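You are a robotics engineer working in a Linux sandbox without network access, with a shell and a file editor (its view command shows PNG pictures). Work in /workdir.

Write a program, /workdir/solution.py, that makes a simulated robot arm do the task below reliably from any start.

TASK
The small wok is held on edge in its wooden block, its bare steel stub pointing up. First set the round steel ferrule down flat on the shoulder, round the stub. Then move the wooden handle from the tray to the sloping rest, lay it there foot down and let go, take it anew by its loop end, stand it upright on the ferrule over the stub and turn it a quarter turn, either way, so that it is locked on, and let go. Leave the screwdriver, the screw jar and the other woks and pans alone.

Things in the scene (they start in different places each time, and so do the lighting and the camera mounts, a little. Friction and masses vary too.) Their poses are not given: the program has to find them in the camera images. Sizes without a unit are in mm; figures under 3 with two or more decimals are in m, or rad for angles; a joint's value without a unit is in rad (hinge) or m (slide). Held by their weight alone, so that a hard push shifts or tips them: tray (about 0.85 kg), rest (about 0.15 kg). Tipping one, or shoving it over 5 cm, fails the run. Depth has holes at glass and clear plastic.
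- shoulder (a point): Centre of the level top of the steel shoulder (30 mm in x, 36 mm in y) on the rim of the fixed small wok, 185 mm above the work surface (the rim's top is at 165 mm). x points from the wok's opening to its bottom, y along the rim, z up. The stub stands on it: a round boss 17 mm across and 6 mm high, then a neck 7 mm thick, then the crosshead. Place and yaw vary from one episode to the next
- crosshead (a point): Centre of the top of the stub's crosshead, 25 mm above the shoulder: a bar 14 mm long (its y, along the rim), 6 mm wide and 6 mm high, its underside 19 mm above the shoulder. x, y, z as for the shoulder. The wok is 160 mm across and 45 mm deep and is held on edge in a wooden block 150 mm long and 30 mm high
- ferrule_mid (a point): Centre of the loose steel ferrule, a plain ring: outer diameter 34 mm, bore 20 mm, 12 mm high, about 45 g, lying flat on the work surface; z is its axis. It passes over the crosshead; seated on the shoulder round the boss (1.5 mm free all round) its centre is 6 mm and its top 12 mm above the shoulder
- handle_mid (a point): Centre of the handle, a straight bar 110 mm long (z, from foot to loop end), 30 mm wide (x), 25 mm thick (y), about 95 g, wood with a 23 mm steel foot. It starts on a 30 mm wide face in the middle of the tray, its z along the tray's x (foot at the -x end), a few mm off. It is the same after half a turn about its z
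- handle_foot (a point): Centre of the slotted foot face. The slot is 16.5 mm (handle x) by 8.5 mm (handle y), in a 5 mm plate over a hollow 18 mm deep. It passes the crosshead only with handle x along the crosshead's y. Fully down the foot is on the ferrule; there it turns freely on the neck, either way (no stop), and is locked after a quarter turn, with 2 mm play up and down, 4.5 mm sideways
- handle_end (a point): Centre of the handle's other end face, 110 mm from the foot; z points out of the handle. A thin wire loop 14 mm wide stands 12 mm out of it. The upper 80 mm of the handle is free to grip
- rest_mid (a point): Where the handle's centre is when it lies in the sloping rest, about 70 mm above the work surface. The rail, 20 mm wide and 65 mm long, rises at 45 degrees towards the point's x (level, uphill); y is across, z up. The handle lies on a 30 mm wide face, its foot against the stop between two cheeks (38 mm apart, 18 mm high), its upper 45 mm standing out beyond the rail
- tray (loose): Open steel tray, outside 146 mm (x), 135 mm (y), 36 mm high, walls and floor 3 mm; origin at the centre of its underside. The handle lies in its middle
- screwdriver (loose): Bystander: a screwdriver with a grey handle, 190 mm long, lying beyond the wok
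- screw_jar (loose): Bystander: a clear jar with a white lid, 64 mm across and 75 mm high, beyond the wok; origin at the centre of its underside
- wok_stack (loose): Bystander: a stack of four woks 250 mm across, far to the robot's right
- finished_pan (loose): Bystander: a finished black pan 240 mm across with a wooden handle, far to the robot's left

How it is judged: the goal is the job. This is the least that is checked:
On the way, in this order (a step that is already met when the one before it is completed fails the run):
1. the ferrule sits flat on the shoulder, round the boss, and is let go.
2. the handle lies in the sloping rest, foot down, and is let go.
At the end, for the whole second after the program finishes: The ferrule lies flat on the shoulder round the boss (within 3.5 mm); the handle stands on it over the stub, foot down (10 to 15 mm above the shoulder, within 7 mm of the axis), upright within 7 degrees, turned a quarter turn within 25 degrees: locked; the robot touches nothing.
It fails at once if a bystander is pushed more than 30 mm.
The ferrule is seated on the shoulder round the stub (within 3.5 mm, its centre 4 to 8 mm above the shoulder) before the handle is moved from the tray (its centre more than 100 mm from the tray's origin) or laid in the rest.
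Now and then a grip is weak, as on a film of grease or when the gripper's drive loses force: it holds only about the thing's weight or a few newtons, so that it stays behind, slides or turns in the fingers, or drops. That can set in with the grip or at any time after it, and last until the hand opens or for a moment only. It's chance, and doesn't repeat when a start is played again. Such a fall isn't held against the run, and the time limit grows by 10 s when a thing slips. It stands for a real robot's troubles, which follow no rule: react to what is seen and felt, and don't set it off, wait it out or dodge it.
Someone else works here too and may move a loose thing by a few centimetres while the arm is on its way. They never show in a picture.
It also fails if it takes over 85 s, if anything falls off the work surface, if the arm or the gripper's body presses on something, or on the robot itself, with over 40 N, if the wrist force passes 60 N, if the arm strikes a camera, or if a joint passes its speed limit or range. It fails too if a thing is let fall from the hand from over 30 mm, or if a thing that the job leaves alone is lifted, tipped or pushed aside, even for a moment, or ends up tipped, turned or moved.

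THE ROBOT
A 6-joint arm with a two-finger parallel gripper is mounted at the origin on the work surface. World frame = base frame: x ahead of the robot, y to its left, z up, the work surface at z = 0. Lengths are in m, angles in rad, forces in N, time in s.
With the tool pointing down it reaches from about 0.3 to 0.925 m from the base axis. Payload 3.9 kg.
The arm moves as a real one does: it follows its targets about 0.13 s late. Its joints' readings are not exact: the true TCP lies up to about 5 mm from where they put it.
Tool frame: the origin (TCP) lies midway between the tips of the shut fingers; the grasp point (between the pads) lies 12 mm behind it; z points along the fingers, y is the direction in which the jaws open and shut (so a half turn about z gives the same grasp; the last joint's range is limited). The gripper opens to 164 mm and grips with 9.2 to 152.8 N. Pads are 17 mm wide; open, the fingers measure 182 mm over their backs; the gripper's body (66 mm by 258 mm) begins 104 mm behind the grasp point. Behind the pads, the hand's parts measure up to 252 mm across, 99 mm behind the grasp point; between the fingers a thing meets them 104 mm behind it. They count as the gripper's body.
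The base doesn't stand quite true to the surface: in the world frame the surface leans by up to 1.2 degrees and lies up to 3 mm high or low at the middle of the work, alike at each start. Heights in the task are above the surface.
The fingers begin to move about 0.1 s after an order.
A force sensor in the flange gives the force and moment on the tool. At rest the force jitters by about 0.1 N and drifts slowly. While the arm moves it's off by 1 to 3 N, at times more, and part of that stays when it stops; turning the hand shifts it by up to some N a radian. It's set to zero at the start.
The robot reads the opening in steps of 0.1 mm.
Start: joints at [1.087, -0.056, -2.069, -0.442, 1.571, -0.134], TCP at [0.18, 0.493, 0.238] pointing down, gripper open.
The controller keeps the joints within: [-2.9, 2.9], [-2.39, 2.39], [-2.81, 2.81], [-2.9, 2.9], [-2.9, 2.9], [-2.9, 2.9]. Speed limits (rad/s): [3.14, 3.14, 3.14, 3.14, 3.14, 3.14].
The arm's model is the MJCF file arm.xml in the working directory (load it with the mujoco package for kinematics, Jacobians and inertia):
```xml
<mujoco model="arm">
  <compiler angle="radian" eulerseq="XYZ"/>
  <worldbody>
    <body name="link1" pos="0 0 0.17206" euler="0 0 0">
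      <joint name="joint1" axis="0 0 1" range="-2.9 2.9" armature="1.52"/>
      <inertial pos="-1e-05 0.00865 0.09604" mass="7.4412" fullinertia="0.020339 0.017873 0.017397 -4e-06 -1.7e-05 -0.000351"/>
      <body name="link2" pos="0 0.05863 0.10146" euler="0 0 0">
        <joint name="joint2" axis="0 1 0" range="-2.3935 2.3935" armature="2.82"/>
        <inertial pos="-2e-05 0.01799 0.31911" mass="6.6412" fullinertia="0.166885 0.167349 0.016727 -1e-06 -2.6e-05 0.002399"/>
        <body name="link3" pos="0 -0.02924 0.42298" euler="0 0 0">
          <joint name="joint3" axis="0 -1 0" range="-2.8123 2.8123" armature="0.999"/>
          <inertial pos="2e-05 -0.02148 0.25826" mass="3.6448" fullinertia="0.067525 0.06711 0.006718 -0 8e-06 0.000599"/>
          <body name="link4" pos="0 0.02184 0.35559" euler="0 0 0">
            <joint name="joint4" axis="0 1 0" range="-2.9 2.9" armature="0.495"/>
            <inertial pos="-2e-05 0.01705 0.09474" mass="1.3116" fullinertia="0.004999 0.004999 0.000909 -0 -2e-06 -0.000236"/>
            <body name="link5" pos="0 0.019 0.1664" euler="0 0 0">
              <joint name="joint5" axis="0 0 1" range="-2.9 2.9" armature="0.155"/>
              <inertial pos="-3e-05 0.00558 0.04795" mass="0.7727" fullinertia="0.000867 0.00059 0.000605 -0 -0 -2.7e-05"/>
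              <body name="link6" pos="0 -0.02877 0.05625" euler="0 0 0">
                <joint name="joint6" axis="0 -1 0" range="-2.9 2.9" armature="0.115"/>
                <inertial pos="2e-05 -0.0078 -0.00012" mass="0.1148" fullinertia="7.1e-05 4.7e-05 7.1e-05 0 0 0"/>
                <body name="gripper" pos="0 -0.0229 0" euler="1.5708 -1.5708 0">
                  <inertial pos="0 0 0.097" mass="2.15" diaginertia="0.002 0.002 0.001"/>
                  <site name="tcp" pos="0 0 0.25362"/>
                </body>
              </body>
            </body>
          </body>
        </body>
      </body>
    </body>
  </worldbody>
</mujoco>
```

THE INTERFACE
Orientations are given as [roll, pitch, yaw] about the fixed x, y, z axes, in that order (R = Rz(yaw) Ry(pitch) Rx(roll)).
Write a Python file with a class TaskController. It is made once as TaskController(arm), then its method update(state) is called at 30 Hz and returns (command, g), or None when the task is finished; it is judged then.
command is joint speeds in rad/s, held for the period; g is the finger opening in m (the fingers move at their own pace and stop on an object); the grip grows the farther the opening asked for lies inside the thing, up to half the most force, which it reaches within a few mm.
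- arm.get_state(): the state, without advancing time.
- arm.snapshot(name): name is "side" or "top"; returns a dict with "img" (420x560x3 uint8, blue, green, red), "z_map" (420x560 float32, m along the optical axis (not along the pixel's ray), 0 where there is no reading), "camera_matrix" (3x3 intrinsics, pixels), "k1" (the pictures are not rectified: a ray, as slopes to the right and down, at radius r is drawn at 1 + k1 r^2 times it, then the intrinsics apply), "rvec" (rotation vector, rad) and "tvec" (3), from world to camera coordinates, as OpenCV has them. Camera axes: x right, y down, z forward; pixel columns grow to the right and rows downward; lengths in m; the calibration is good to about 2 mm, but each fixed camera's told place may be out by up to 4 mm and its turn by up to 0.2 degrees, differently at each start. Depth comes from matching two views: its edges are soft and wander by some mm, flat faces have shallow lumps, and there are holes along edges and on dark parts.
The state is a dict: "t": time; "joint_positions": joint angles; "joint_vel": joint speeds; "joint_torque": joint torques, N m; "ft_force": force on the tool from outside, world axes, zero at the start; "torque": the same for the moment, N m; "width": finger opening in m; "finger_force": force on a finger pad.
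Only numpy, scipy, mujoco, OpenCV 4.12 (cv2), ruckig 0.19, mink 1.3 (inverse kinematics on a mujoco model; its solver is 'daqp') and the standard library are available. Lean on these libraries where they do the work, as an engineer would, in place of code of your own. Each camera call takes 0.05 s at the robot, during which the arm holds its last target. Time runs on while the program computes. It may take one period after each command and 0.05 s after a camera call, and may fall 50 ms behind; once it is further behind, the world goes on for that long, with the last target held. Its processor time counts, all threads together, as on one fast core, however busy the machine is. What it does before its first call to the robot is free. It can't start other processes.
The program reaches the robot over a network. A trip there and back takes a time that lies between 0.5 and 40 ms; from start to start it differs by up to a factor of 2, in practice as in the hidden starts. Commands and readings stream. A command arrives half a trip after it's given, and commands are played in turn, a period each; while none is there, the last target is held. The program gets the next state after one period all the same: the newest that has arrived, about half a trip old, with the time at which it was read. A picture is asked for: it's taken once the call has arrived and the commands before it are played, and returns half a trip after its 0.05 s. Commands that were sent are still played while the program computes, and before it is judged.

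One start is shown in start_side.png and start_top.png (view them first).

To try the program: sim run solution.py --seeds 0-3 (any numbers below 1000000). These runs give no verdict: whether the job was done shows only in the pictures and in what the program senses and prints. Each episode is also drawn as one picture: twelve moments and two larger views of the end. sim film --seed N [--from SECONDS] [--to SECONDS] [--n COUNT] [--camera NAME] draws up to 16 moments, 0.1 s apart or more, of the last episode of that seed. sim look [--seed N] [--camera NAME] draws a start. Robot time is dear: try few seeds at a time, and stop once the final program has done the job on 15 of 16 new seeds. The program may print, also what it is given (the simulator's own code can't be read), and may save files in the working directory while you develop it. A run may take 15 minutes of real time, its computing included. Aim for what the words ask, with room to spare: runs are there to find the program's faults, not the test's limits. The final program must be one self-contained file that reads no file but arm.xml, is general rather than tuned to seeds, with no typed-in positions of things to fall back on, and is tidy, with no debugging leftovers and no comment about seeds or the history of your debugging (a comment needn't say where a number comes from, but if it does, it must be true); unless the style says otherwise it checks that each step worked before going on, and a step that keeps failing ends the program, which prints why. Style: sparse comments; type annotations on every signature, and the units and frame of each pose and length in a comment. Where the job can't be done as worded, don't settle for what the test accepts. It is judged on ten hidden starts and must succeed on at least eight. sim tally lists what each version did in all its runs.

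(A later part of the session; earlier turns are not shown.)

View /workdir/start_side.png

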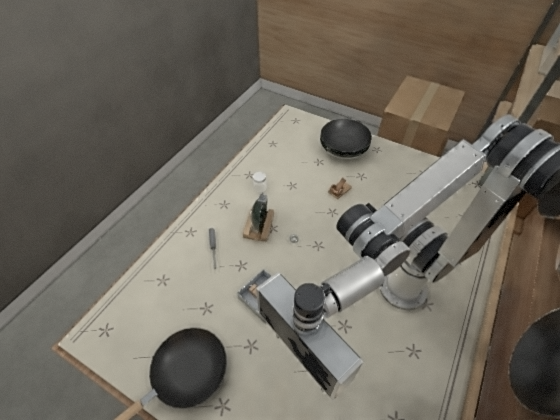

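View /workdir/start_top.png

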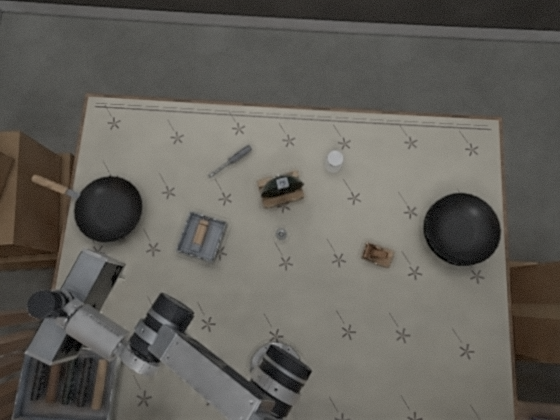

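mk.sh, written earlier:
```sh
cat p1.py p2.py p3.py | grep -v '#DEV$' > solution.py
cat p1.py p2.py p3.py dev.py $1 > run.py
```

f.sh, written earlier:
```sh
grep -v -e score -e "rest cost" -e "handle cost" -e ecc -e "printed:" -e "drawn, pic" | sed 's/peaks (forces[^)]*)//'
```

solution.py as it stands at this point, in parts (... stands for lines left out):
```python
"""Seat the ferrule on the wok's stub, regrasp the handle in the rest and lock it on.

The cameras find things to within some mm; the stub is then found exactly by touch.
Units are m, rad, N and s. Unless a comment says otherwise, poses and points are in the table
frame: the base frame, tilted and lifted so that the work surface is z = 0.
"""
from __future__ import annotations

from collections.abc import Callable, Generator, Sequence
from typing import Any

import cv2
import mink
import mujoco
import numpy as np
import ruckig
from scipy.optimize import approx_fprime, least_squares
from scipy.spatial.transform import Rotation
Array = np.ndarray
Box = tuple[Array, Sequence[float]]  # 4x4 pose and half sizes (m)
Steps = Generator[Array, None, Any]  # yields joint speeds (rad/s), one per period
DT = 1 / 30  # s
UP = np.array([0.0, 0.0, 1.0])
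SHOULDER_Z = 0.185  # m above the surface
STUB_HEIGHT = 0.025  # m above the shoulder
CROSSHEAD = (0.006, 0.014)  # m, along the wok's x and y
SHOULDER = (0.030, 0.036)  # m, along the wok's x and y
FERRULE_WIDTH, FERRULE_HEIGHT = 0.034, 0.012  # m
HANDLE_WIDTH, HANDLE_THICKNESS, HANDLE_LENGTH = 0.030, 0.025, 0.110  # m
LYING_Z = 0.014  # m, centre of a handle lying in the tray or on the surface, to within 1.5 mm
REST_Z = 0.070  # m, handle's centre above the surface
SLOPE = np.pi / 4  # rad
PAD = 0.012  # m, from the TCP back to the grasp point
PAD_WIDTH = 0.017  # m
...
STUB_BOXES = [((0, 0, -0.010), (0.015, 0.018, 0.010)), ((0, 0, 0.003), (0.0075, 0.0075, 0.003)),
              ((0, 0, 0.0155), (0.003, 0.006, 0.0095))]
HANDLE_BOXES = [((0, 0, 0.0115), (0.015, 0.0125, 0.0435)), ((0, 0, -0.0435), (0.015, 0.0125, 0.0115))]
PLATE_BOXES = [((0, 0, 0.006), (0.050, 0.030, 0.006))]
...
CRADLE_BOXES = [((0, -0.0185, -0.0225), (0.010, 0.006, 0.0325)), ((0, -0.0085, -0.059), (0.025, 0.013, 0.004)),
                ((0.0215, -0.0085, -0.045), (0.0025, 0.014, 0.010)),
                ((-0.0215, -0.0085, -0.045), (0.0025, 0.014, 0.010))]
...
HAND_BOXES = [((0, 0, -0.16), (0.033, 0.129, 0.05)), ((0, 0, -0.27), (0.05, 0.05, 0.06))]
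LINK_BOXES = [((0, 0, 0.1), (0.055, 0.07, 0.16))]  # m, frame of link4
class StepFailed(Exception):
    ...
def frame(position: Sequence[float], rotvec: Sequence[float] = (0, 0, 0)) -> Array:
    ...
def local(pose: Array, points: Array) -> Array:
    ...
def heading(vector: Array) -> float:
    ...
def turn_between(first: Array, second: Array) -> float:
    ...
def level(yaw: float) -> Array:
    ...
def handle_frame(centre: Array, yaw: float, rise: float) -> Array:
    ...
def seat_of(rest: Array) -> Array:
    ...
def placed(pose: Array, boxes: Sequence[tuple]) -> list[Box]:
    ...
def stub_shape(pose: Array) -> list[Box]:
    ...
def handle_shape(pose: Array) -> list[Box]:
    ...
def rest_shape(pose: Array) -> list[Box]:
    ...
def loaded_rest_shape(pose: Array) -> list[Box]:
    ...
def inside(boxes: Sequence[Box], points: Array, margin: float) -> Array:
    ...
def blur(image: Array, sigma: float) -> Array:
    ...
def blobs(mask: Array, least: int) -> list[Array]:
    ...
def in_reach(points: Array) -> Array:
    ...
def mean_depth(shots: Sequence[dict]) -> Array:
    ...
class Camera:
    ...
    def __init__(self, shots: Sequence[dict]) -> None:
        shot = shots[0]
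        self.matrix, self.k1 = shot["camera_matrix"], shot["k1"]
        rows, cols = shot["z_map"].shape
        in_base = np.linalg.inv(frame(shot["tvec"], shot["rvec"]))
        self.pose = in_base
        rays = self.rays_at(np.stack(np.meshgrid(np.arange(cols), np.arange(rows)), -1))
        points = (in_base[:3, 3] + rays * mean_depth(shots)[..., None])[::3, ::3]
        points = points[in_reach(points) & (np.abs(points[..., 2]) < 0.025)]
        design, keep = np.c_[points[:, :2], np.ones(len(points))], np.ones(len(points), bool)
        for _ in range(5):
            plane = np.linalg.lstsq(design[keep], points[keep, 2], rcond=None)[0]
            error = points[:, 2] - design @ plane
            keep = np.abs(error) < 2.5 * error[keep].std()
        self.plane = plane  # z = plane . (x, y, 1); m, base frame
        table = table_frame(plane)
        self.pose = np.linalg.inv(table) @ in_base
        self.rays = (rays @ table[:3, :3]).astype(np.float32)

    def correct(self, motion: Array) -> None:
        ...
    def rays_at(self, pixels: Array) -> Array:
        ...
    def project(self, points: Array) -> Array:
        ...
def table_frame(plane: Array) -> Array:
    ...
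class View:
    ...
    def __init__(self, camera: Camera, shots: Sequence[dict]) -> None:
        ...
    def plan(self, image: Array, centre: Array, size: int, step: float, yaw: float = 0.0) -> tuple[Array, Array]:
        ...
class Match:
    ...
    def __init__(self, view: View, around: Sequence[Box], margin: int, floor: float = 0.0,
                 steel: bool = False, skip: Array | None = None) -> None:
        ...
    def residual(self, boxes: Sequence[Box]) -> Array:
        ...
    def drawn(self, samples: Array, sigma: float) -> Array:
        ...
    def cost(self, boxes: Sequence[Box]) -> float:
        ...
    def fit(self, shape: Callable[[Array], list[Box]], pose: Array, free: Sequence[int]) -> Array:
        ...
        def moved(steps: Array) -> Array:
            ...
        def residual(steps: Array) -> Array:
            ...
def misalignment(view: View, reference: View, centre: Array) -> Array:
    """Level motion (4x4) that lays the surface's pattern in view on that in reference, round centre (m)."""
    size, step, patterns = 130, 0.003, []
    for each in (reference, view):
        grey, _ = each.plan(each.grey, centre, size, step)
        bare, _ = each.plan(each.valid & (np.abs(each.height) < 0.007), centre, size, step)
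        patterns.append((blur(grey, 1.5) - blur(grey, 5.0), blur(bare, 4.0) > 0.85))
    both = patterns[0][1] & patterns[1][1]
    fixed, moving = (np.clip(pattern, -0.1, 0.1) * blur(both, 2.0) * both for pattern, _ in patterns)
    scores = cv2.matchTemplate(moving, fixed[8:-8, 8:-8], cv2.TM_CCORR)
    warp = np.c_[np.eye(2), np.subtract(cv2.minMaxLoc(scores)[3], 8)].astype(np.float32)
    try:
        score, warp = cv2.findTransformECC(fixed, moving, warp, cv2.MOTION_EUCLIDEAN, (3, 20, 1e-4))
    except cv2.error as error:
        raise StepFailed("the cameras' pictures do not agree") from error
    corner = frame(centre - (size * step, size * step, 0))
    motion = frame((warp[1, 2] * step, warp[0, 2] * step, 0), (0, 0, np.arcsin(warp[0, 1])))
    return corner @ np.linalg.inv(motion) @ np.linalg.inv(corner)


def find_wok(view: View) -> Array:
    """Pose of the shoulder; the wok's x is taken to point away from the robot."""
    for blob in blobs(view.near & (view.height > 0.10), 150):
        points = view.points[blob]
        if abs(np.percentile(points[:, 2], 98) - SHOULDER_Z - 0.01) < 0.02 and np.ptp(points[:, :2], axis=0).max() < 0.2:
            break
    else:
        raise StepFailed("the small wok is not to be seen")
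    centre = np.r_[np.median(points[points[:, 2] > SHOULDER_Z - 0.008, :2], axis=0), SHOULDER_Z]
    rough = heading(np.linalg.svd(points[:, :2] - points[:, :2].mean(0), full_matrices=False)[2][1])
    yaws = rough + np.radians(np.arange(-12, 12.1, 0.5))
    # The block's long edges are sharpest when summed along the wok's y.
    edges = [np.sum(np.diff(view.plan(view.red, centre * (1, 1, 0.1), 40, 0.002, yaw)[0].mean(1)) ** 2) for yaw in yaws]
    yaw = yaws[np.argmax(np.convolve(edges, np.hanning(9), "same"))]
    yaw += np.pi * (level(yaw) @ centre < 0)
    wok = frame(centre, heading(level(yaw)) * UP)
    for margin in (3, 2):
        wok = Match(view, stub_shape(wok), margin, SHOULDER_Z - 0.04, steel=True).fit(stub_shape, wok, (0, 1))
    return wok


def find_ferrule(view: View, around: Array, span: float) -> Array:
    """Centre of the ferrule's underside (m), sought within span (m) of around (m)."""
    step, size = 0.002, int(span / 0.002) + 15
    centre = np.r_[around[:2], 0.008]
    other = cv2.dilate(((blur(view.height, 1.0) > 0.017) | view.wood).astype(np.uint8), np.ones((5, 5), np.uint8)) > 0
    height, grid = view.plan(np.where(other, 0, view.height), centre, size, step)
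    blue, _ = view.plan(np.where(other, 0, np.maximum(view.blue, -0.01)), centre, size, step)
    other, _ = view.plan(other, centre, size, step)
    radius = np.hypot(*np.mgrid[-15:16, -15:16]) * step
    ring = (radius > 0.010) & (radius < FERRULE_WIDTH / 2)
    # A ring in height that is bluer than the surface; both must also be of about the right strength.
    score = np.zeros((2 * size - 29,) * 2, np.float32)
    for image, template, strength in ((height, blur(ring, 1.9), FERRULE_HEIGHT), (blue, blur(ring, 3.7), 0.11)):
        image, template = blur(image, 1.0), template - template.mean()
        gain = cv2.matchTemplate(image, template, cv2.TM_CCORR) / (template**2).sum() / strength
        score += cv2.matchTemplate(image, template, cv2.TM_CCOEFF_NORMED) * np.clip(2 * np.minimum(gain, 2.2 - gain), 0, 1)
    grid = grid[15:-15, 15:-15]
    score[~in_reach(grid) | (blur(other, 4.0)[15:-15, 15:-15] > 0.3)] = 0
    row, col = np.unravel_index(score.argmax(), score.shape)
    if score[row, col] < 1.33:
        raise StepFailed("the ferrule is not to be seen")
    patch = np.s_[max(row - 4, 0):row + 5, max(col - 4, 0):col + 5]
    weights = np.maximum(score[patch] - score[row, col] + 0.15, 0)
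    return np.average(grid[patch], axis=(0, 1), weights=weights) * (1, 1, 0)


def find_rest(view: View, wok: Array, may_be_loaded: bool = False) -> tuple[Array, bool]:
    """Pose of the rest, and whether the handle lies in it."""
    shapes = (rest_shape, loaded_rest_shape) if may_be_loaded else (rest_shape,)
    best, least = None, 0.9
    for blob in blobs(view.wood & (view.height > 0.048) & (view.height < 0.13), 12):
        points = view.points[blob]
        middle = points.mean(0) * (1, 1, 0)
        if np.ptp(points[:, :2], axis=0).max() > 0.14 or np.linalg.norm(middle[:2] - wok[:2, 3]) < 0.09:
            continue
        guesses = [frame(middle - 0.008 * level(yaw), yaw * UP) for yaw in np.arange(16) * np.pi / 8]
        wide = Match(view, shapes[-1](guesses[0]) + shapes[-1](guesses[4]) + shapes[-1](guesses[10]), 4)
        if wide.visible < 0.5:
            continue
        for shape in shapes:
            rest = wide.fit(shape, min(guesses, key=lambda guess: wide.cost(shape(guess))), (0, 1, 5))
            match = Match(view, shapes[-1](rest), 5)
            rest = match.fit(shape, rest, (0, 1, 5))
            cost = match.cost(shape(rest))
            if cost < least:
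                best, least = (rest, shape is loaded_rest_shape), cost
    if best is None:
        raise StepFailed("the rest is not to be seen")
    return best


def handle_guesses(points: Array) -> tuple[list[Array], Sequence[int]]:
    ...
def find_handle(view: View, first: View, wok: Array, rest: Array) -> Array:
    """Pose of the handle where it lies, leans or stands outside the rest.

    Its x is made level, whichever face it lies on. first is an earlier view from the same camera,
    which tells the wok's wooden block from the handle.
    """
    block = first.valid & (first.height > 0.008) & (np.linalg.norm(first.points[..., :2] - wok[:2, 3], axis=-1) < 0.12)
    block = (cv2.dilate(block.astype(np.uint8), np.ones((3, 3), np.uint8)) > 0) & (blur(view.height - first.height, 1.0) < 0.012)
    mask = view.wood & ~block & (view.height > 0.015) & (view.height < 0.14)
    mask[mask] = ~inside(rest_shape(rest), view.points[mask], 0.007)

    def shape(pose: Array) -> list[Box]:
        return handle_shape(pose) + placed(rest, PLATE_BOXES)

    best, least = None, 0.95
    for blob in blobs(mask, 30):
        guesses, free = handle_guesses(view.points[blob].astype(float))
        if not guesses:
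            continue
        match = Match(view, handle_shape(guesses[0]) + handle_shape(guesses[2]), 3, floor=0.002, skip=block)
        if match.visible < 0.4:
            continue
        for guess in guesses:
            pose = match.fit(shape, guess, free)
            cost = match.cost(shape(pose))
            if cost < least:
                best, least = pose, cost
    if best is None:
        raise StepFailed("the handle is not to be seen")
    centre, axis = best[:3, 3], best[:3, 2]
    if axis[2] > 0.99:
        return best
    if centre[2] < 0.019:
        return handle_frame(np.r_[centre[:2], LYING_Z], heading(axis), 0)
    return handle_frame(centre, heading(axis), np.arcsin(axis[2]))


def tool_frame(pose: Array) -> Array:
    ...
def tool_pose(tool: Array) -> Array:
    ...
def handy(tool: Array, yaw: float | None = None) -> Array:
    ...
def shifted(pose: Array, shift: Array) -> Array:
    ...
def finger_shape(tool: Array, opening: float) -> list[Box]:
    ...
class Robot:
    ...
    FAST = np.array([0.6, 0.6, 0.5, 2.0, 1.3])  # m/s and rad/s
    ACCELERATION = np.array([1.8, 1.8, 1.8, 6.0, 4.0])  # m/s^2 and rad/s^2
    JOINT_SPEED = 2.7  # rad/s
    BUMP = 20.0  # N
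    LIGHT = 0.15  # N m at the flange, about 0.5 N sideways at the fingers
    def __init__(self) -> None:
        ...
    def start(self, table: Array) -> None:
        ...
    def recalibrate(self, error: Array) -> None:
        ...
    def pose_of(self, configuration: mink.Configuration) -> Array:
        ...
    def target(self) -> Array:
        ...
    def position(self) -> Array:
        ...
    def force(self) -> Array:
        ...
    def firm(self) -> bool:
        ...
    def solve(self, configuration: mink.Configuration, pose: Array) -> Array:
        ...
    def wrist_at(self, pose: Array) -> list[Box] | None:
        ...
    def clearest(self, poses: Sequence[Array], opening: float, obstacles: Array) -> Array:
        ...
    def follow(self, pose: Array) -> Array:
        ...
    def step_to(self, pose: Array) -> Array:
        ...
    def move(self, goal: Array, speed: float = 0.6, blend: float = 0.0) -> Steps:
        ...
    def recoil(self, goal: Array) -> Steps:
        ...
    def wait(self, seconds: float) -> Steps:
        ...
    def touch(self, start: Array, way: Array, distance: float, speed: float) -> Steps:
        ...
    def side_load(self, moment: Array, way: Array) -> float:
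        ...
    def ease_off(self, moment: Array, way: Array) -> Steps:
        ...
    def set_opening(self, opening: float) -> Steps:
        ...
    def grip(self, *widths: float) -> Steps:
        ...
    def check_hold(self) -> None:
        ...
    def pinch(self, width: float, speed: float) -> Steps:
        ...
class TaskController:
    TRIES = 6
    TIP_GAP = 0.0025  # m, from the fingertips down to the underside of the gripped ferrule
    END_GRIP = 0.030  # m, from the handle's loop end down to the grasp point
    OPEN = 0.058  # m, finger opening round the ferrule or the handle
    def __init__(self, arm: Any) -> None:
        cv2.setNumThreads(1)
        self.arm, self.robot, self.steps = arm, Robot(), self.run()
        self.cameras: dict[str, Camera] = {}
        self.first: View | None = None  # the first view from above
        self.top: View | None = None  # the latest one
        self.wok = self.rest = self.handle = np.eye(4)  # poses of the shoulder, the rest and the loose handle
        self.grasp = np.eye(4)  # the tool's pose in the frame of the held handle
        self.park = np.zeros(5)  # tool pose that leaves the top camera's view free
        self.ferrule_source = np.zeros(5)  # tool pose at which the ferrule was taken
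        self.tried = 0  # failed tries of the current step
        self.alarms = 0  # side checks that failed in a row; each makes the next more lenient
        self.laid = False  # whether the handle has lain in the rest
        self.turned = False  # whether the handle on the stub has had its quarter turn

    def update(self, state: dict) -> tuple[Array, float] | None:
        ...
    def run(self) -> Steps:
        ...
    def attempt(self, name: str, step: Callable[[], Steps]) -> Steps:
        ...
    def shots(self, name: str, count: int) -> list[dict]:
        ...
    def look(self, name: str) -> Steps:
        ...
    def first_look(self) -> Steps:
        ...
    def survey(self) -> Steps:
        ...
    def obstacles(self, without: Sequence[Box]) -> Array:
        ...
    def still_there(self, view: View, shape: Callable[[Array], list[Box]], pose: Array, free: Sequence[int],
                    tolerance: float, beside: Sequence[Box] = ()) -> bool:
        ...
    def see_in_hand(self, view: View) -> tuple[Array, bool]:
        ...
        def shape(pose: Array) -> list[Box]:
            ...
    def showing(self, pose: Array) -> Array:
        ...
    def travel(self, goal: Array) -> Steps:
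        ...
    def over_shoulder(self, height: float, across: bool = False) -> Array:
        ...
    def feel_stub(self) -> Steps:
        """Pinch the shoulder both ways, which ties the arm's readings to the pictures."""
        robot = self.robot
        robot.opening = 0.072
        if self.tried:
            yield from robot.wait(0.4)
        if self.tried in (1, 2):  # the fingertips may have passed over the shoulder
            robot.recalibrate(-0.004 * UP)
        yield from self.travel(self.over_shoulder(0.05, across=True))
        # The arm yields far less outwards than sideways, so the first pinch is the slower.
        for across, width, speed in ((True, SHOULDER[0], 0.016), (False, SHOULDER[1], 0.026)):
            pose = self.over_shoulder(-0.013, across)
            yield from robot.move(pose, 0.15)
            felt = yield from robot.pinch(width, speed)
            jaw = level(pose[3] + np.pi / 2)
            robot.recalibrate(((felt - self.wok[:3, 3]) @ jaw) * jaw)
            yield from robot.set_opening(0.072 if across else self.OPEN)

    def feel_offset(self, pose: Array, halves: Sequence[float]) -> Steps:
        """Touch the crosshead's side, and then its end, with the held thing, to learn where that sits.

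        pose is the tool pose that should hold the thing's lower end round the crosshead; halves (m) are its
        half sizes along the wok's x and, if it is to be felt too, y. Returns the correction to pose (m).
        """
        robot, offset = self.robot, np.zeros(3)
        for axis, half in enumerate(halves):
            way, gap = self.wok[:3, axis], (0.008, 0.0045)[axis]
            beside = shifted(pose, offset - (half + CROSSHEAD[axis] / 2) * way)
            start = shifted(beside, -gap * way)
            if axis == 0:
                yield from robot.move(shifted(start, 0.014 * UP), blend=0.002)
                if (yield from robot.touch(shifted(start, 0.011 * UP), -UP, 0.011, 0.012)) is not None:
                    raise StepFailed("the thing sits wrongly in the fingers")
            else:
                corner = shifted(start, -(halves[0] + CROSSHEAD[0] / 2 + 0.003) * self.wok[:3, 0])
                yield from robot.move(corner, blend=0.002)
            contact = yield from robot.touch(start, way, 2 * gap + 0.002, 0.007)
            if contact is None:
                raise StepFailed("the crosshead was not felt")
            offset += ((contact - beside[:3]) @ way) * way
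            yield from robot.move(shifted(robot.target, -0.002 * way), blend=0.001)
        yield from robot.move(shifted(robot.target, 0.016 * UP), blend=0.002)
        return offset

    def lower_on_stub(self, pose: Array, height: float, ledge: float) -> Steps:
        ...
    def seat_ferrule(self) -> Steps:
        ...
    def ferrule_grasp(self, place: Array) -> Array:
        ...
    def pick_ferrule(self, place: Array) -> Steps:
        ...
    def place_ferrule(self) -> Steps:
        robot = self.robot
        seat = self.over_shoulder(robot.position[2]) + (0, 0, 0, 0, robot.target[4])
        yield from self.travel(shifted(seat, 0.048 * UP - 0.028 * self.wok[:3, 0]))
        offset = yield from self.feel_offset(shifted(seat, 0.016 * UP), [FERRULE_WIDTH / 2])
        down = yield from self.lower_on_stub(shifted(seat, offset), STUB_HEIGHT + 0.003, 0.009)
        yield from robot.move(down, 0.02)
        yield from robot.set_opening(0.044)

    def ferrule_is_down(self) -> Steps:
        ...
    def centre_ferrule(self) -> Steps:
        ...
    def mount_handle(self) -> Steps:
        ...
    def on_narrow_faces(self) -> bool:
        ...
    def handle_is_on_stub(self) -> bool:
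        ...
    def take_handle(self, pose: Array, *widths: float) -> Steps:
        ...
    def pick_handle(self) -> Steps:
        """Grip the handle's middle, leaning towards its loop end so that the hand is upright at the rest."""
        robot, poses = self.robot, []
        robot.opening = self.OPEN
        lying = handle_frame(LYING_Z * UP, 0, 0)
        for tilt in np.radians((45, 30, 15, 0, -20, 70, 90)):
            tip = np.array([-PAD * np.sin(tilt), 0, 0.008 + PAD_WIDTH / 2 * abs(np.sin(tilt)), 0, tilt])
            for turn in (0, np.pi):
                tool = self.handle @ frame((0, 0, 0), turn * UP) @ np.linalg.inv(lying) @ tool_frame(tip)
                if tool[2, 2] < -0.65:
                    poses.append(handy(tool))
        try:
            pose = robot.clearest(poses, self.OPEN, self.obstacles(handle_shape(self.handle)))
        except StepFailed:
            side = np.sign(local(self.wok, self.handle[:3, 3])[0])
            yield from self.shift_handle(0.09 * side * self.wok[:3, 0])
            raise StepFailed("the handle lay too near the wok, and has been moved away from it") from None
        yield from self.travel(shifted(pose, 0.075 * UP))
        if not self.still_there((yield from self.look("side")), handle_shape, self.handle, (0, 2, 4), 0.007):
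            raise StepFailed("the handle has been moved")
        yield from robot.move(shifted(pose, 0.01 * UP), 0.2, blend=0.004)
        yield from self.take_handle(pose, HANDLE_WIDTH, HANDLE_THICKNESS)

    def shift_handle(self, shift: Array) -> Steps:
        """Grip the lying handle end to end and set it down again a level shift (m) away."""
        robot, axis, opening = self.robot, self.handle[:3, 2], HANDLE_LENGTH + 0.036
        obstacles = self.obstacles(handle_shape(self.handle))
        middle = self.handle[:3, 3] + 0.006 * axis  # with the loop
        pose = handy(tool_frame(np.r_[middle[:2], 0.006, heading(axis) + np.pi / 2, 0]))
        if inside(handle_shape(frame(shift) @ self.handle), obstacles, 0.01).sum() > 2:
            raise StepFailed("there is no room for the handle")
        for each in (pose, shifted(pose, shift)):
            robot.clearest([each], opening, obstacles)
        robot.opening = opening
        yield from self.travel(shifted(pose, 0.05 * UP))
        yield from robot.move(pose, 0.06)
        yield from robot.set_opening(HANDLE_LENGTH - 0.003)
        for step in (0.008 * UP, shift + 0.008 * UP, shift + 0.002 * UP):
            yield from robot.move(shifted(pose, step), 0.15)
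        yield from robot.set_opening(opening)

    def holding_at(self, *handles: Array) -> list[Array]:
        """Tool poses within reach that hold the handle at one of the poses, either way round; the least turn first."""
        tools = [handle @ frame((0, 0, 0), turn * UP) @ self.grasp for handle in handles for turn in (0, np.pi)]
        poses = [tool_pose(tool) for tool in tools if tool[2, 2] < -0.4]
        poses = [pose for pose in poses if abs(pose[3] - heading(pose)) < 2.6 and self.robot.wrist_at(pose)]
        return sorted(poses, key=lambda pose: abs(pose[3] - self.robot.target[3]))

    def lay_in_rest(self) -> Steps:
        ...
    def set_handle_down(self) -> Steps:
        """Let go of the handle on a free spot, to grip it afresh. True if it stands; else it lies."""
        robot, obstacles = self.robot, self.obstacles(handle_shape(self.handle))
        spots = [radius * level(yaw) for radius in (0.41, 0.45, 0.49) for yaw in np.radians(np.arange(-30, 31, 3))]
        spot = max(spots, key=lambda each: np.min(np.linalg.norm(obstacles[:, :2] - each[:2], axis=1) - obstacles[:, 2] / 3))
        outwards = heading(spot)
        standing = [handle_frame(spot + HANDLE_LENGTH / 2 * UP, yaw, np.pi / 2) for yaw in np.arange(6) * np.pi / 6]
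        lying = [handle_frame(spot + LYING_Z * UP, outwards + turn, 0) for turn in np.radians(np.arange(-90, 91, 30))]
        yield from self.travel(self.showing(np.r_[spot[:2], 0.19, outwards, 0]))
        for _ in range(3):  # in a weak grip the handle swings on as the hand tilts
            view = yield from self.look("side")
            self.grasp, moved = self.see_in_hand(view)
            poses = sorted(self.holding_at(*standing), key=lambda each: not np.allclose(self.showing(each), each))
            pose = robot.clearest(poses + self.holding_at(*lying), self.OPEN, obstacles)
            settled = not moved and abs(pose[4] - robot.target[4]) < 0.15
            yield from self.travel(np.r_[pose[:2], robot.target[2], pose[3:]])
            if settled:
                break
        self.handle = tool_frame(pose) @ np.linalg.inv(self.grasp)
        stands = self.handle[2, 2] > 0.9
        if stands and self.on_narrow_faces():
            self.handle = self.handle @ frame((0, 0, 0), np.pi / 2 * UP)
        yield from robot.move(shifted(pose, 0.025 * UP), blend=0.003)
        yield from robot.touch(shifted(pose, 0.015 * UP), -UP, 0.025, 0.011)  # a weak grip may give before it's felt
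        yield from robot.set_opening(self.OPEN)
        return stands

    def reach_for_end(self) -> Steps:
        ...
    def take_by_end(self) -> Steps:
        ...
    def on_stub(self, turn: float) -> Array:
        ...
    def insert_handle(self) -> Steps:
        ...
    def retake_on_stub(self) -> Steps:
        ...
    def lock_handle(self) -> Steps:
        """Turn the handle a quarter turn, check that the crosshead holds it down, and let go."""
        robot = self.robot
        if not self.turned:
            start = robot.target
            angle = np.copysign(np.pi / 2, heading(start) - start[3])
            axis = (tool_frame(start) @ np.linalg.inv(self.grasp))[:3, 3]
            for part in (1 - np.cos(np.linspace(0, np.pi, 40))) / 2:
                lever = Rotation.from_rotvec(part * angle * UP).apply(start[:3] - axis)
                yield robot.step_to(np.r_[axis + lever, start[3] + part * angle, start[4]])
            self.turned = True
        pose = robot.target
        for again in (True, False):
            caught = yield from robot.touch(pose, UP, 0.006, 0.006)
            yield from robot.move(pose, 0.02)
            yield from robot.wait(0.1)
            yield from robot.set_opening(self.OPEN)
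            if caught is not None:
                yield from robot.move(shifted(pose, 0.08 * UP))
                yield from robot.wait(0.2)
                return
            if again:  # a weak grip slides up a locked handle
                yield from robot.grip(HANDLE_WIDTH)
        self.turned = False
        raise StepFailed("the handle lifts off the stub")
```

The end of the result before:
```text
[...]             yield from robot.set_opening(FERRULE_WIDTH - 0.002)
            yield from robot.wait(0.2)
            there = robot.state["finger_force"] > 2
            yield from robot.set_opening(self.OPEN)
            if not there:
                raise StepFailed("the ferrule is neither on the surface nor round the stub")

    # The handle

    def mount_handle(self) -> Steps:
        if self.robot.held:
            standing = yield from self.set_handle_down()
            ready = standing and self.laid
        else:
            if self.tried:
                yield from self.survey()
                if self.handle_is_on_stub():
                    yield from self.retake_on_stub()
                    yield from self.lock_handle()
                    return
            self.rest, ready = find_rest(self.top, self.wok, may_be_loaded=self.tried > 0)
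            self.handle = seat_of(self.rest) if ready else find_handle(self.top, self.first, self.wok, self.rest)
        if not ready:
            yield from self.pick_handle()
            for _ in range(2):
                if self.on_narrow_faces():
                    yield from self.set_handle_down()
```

```bash
cd /workdir; python - <<'E'
def sub(f,*pairs):
    s=open(f).read()
    for a,b in pairs:
        assert a in s,a
        s=s.replace(a,b)
    open(f,'w').write(s)
sub('p1.py',
('''        if abs(np.percentile(points[:, 2], 98) - SHOULDER_Z - 0.01) < 0.02 and np.ptp(points[:, :2], axis=0).max() < 0.2:
''','''        top, extent = np.percentile(points[:, 2], 98), np.ptp(points[:, :2], axis=0).max()  # m
        if abs(top - SHOULDER_Z - 0.01) < 0.02 and extent < 0.2:
'''),
('''        score += cv2.matchTemplate(image, template, cv2.TM_CCOEFF_NORMED) * np.clip(2 * np.minimum(gain, 2.2 - gain), 0, 1)
''','''        likeness = cv2.matchTemplate(image, template, cv2.TM_CCOEFF_NORMED)
        score += likeness * np.clip(2 * np.minimum(gain, 2.2 - gain), 0, 1)
'''),
('''    block = (cv2.dilate(block.astype(np.uint8), np.ones((3, 3), np.uint8)) > 0) & (blur(view.height - first.height, 1.0) < 0.012)
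''','''    block = cv2.dilate(block.astype(np.uint8), np.ones((3, 3), np.uint8)) > 0
    block &= blur(view.height - first.height, 1.0) < 0.012
'''),
("Units are m, rad, N and s. Unless a comment says otherwise, poses and points are in the table\nframe: the base frame, tilted and lifted so that the work surface is z = 0.","All lengths are in m, angles in rad, forces in N and times in s. Unless a comment says otherwise, poses\nand points are in the table frame: the base frame, tilted and lifted so that the work surface is z = 0."),
("        self.pose = in_base\n","        self.pose = in_base  # m, base frame until the surface is known\n"),
("        self.pose = np.linalg.inv(table) @ in_base\n","        self.pose = np.linalg.inv(table) @ in_base  # m, table frame\n"),
("size, step, patterns = 130, 0.003, []","size, step, patterns = 130, 0.003, []  # cells, m"),
("step, size = 0.002, int(span / 0.002) + 15","step, size = 0.002, int(span / 0.002) + 15  # m, cells"),
('"""Pose of the shoulder; the','"""Pose of the shoulder (m, table frame); the'),
('"""Pose of the rest, and','"""Pose of the rest (m, table frame), and'),
('"""Pose of the handle where it lies','"""Pose of the handle (m, table frame) where it lies'),
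)
sub('p3.py',
('''        spot = max(spots, key=lambda each: np.min(np.linalg.norm(obstacles[:, :2] - each[:2], axis=1) - obstacles[:, 2] / 3))
''','''        room = [np.min(np.linalg.norm(obstacles[:, :2] - each[:2], axis=1) - obstacles[:, 2] / 3) for each in spots]
        spot = spots[np.argmax(room)]  # m, table frame; tall things count as nearer
'''),
('''    def holding_at(self, *handles: Array) -> list[Array]:
        """Tool poses within reach that hold the handle at one of the poses, either way round; the least turn first."""''','''    def holding_at(self, *handles: Array) -> list[Array]:
        """Reachable tool poses that hold the handle at one of the poses, either way round; least turn first."""'''),
("# poses of the shoulder, the rest and the loose handle","# m, table frame: shoulder, rest and loose handle"),
("# the tool's pose in the frame of the held handle","# m, the tool's pose in the frame of the held handle"),
("# tool pose that leaves the top camera's view free","# m and rad, table frame: tool pose that leaves the top view free"),
("# tool pose at which the ferrule was taken","# m and rad, table frame: tool pose where the ferrule was taken"),
("(0.008, 0.0045)[axis]","(0.008, 0.0045)[axis]  # unit vector, m"),
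("        robot.opening = 0.072\n","        robot.opening = 0.072  # m\n"),
("(0, 0, 0, 0, robot.target[4])\n","(0, 0, 0, 0, robot.target[4])  # m and rad, table frame\n"),
("HANDLE_LENGTH + 0.036\n","HANDLE_LENGTH + 0.036  # m\n"),
("0.006 * axis  # with the loop","0.006 * axis  # m, table frame; of the handle with its loop"),
("        lying = handle_frame(LYING_Z * UP, 0, 0)\n","        lying = handle_frame(LYING_Z * UP, 0, 0)  # m, table frame; the grips are laid out on a handle lying here\n"),
("@ np.linalg.inv(self.grasp))[:3, 3]\n","@ np.linalg.inv(self.grasp))[:3, 3]  # m, table frame\n"),
)
E
sh mk.sh; awk 'length>120{print FNR": "$0}' solution.py; python - <<'E'
import ast
t=ast.parse(open('/workdir/solution.py').read())
for f in ast.walk(t):
    if isinstance(f,ast.FunctionDef):
        a=f.args;bad=[x.arg for x in a.args+a.kwonlyargs+([a.vararg] if a.vararg else []) if x.annotation is None and x.arg!='self']
        if bad or f.returns is None: print(f.name,bad)
src=open('/workdir/solution.py').read()
import re
for n in set(re.findall(r'def (\w+)|^([A-Z_]{3,}) ',src,re.M)):
    n=n[0] or n[1]
    if len(re.findall(r'\b'+n+r'\b',src))<2: print('unused',n)
E
sim run solution.py --seeds 100-107 | sh f.sh
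```

```text
1022:         return np.sum((np.hypot(points[:, 0], points[:, 1]) < 0.025) & (np.abs(points[:, 2] - HANDLE_LENGTH) < 0.04)) > 20
seed 100: ran (57.7 s, 1.18 s of it while the program computed)
  : {'wrist_N': 22.73, 'joint_speed': 0.65}
    Done: the ferrule is seated and the handle is locked on.
seed 101: ran (56.68 s, 0.75 s of it while the program computed)
  : {'wrist_N': 21.75, 'joint_speed': 0.71}
    Done: the ferrule is seated and the handle is locked on.
seed 102: ran (57.12 s, 1.03 s of it while the program computed)
  : {'wrist_N': 22.46, 'joint_speed': 0.71}; upsets: ['ferrule was moved 26 mm at 2.9 s']
    Done: the ferrule is seated and the handle is locked on.
seed 103: ran (61.42 s, 1.14 s of it while the program computed)
  : {'wrist_N': 19.53, 'joint_speed': 0.77}; upsets: ['ferrule was moved 18 mm at 4.3 s']
    10.7 s: could not seat the ferrule: the ferrule is not to be seen.
    Done: the ferrule is seated and the handle is locked on.
seed 104: ran (55.78 s, 0.63 s of it while the program computed)
  : {'wrist_N': 19.6, 'joint_speed': 0.71}
    Done: the ferrule is seated and the handle is locked on.
seed 105: ran (56.38 s, 0.61 s of it while the program computed)
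  : {'wrist_N': 17.76, 'joint_speed': 0.66}; upsets: ['ferrule was moved 29 mm at 9.9 s']
    Done: the ferrule is seated and the handle is locked on.
seed 106: ran (55.23 s, 0.66 s of it while the program computed)
  : {'wrist_N': 16.59, 'joint_speed': 0.68}
    Done: the ferrule is seated and the handle is locked on.
seed 107: ran (54.91 s, 0.97 s of it while the program computed)
  : {'wrist_N': 23.71, 'joint_speed': 0.74}
    Done: the ferrule is seated and the handle is locked on.
8 run
```

```bash
cd /workdir; sim run solution.py --seeds 108-115 | sh f.sh; sim tally | tail -4; python - <<'E'
import cv2,glob,numpy as np,os
o=[]
for s in range(100,116):
    f=max(glob.glob(f'pics/film_*_{s}.png'),key=os.path.getmtime);a=cv2.imread(f)[675+110:675+340,600+190:600+410]
    a=cv2.resize(np.clip(a*1.2,0,255).astype('u1'),None,fx=2,fy=2,interpolation=cv2.INTER_CUBIC);cv2.putText(a,str(s),(5,25),0,.8,(0,0,255),2);o.append(a)
cv2.imwrite('o.png',np.vstack([np.hstack(o[i:i+4]) for i in range(0,16,4)]))
E
```

View /workdir/o.png

```text
seed 108: ran (57.57 s, 1.1 s of it while the program computed)
  : {'wrist_N': 17.54, 'joint_speed': 0.73}; upsets: ['ferrule was moved 27 mm at 10.1 s']
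    Done: the ferrule is seated and the handle is locked on.
seed 109: ran (54.39 s, 0.82 s of it while the program computed)
  : {'wrist_N': 18.11, 'joint_speed': 0.65}
    Done: the ferrule is seated and the handle is locked on.
seed 110: ran (56.96 s, 0.66 s of it while the program computed)
  : {'wrist_N': 14.9, 'joint_speed': 0.71}
    Done: the ferrule is seated and the handle is locked on.
seed 111: ran (54.59 s, 0.82 s of it while the program computed)
  : {'wrist_N': 22.85, 'joint_speed': 0.72}
    Done: the ferrule is seated and the handle is locked on.
seed 112: ran (66.49 s, 0.75 s of it while the program computed)
  : {'wrist_N': 13.71, 'joint_speed': 0.72}
    41.9 s: could not mount the handle: the handle is loose or has shifted in the fingers.
    Done: the ferrule is seated and the handle is locked on.
seed 113: ran (56.79 s, 0.89 s of it while the program computed)
  : {'wrist_N': 26.86, 'joint_speed': 0.7}
    Done: the ferrule is seated and the handle is locked on.
seed 114: ran (56.45 s, 0.49 s of it while the program computed)
  : {'wrist_N': 28.37, 'joint_speed': 0.72}
    Done: the ferrule is seated and the handle is locked on.
seed 115: ran (54.9 s, 0.64 s of it while the program computed)
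  : {'wrist_N': 19.61, 'joint_speed': 0.78}
    Done: the ferrule is seated and the handle is locked on.
8 run
version 15, run.py: 1 runs, on seeds 18; peak wrist force 16 N, highest fall 148 mm, largest shift of a thing to be left alone 0 mm
version 16, run.py: 1 runs, on seeds 24; peak wrist force 24 N, highest fall 1 mm, largest shift of a thing to be left alone 0 mm
version 17, run.py: 1 runs, on seeds 22; peak wrist force 24 N, highest fall 1 mm, largest shift of a thing to be left alone 0 mm
version 18, solution.py as it stands: 16 runs, on seeds 100-115; peak wrist force 28 N, highest fall 1 mm, largest shift of a thing to be left alone 0 mm
```

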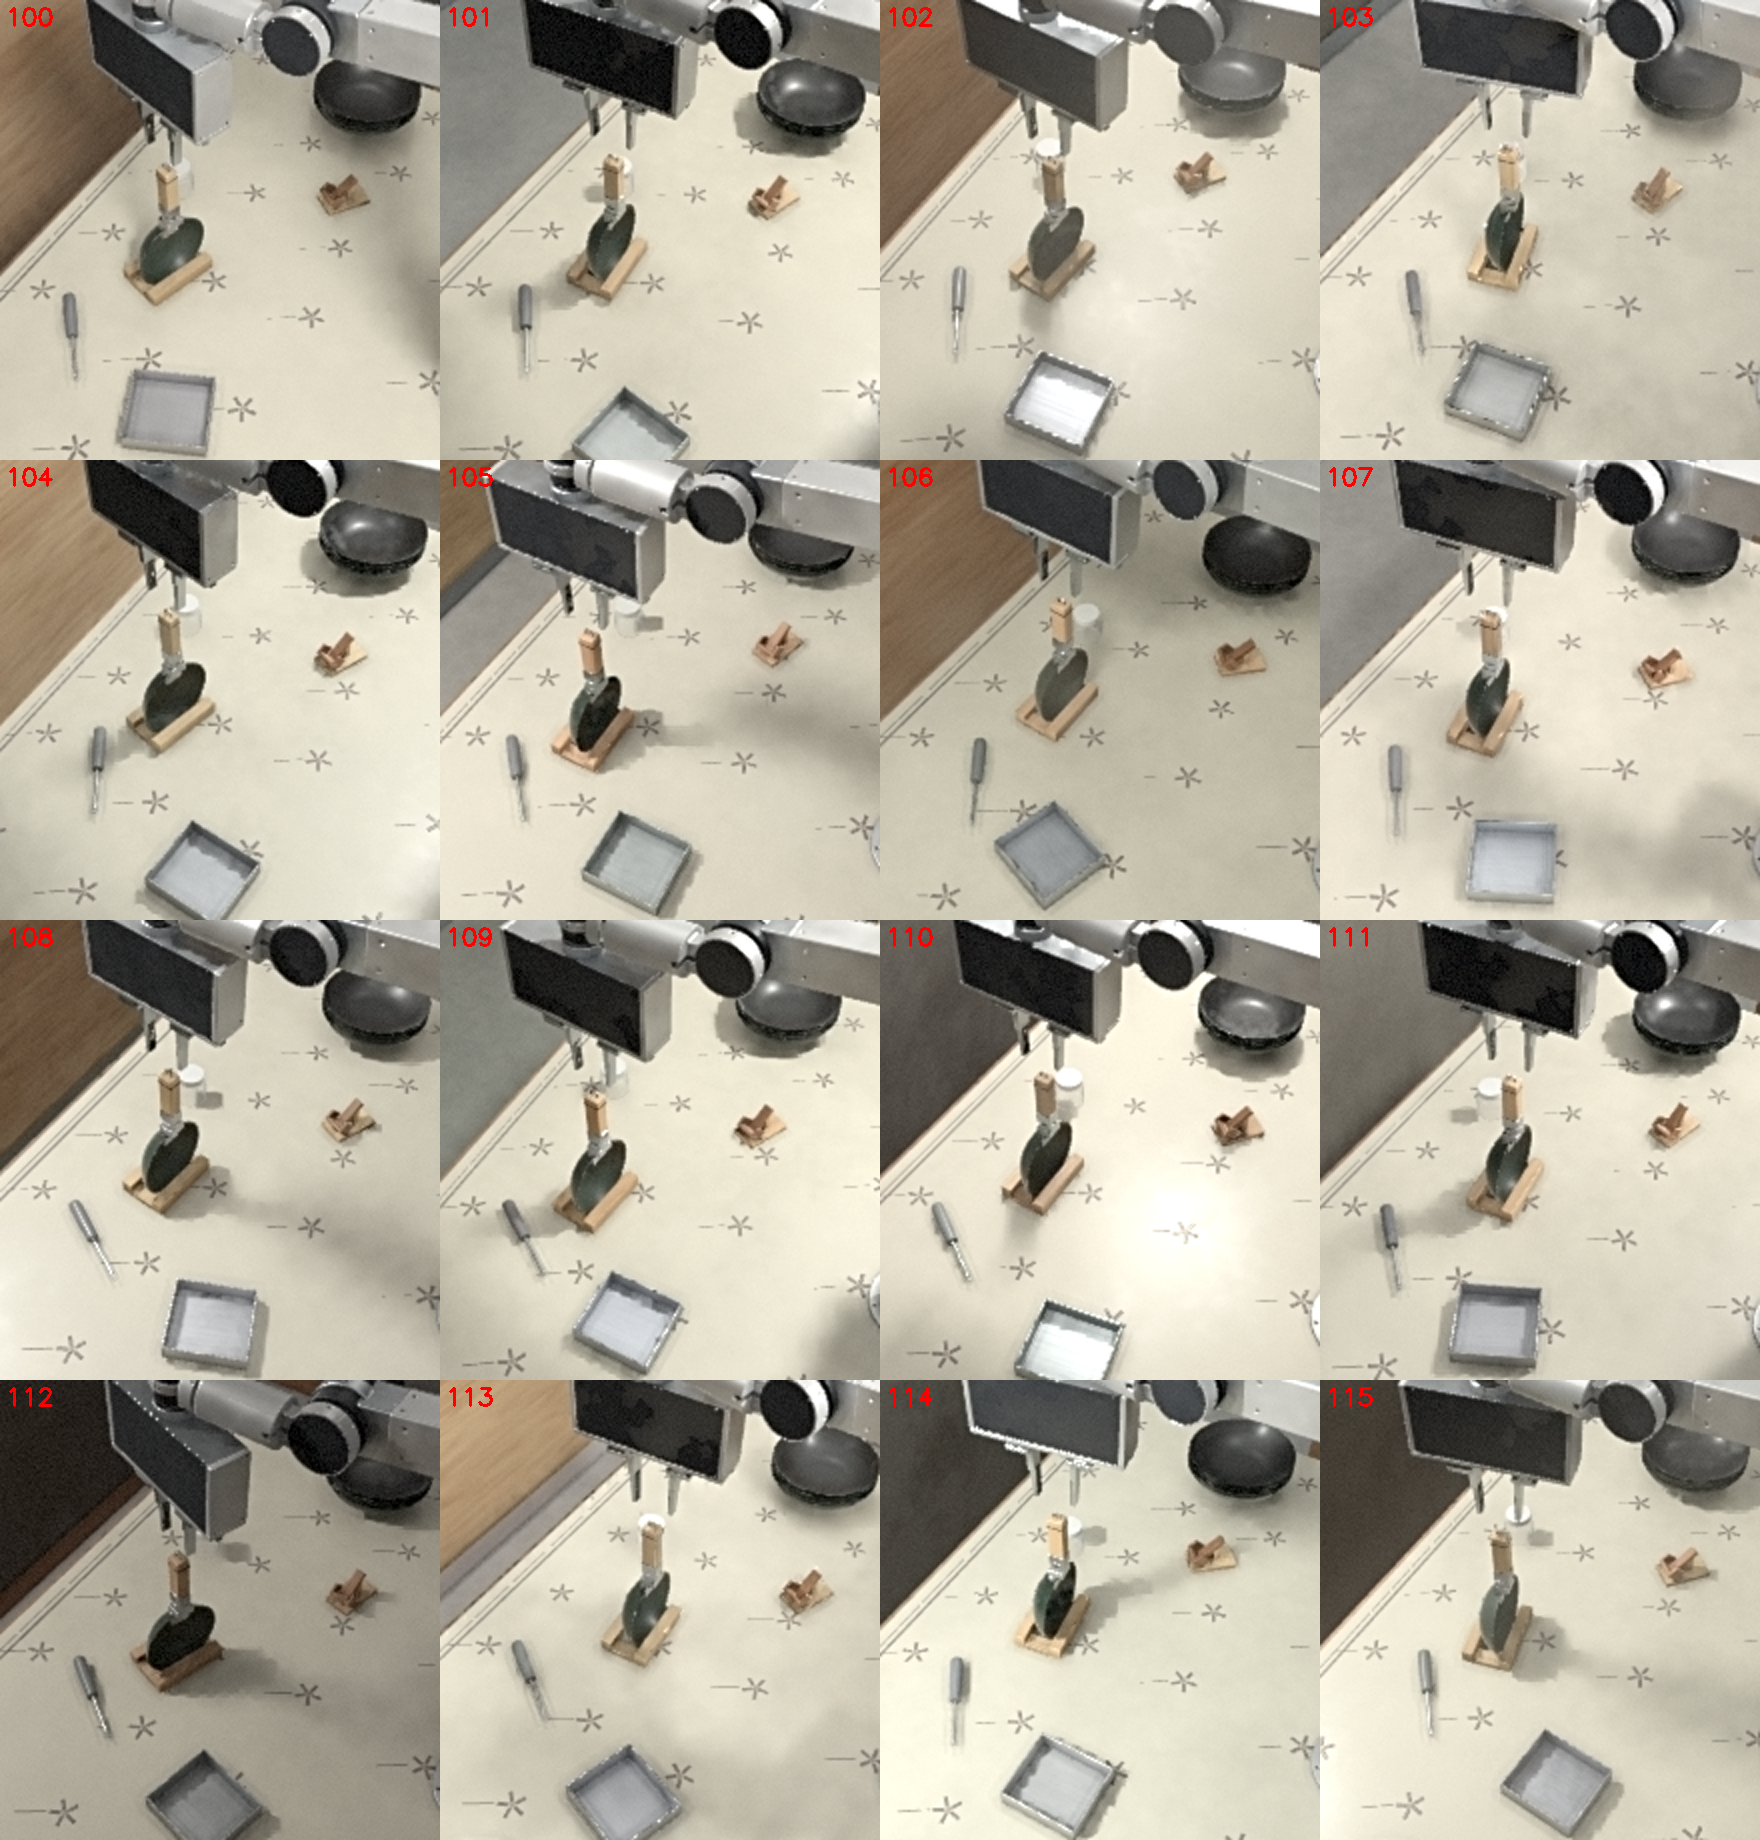

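```bash
cd /workdir; mkdir -p dev; for f in *.py *.sh *.txt a.png o.png side.png top.png; do [ "$f" != solution.py ] && mv "$f" dev/; done; rm -rf data __pycache__; ls; sim tally
```

```text
arm.xml
dev
pics
solution.py
start_side.png
start_top.png
versions 1-6: 15 runs
version 7, run.py: 4 runs, on seeds 12-15; peak wrist force 27 N, highest fall 160 mm, largest shift of a thing to be left alone 0 mm
version 8, run.py: 6 runs, on seeds 16-21; peak wrist force 25 N, highest fall 208 mm, largest shift of a thing to be left alone 0 mm
version 9, run.py: 1 runs, on seeds 18; peak wrist force 17 N, highest fall 132 mm, largest shift of a thing to be left alone 0 mm
version 10, run.py: 1 runs, on seeds 20; peak wrist force 20 N, highest fall 0 mm, largest shift of a thing to be left alone 0 mm
version 11, run.py: 2 runs, on seeds 22-23; peak wrist force 18 N, highest fall 0 mm, largest shift of a thing to be left alone 0 mm
version 12, run.py: 1 runs, on seeds 20; peak wrist force 24 N, highest fall 0 mm, largest shift of a thing to be left alone 0 mm
version 13, run.py: 1 runs, on seeds 23; peak wrist force 22 N, highest fall 0 mm, largest shift of a thing to be left alone 0 mm
version 14, run.py: 1 runs, on seeds 18; peak wrist force 16 N, highest fall 140 mm, largest shift of a thing to be left alone 0 mm
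version 15, run.py: 1 runs, on seeds 18; peak wrist force 16 N, highest fall 148 mm, largest shift of a thing to be left alone 0 mm
version 16, run.py: 1 runs, on seeds 24; peak wrist force 24 N, highest fall 1 mm, largest shift of a thing to be left alone 0 mm
version 17, run.py: 1 runs, on seeds 22; peak wrist force 24 N, highest fall 1 mm, largest shift of a thing to be left alone 0 mm
version 18, solution.py as it stands: 16 runs, on seeds 100-115; peak wrist force 28 N, highest fall 1 mm, largest shift of a thing to be left alone 0 mm
```

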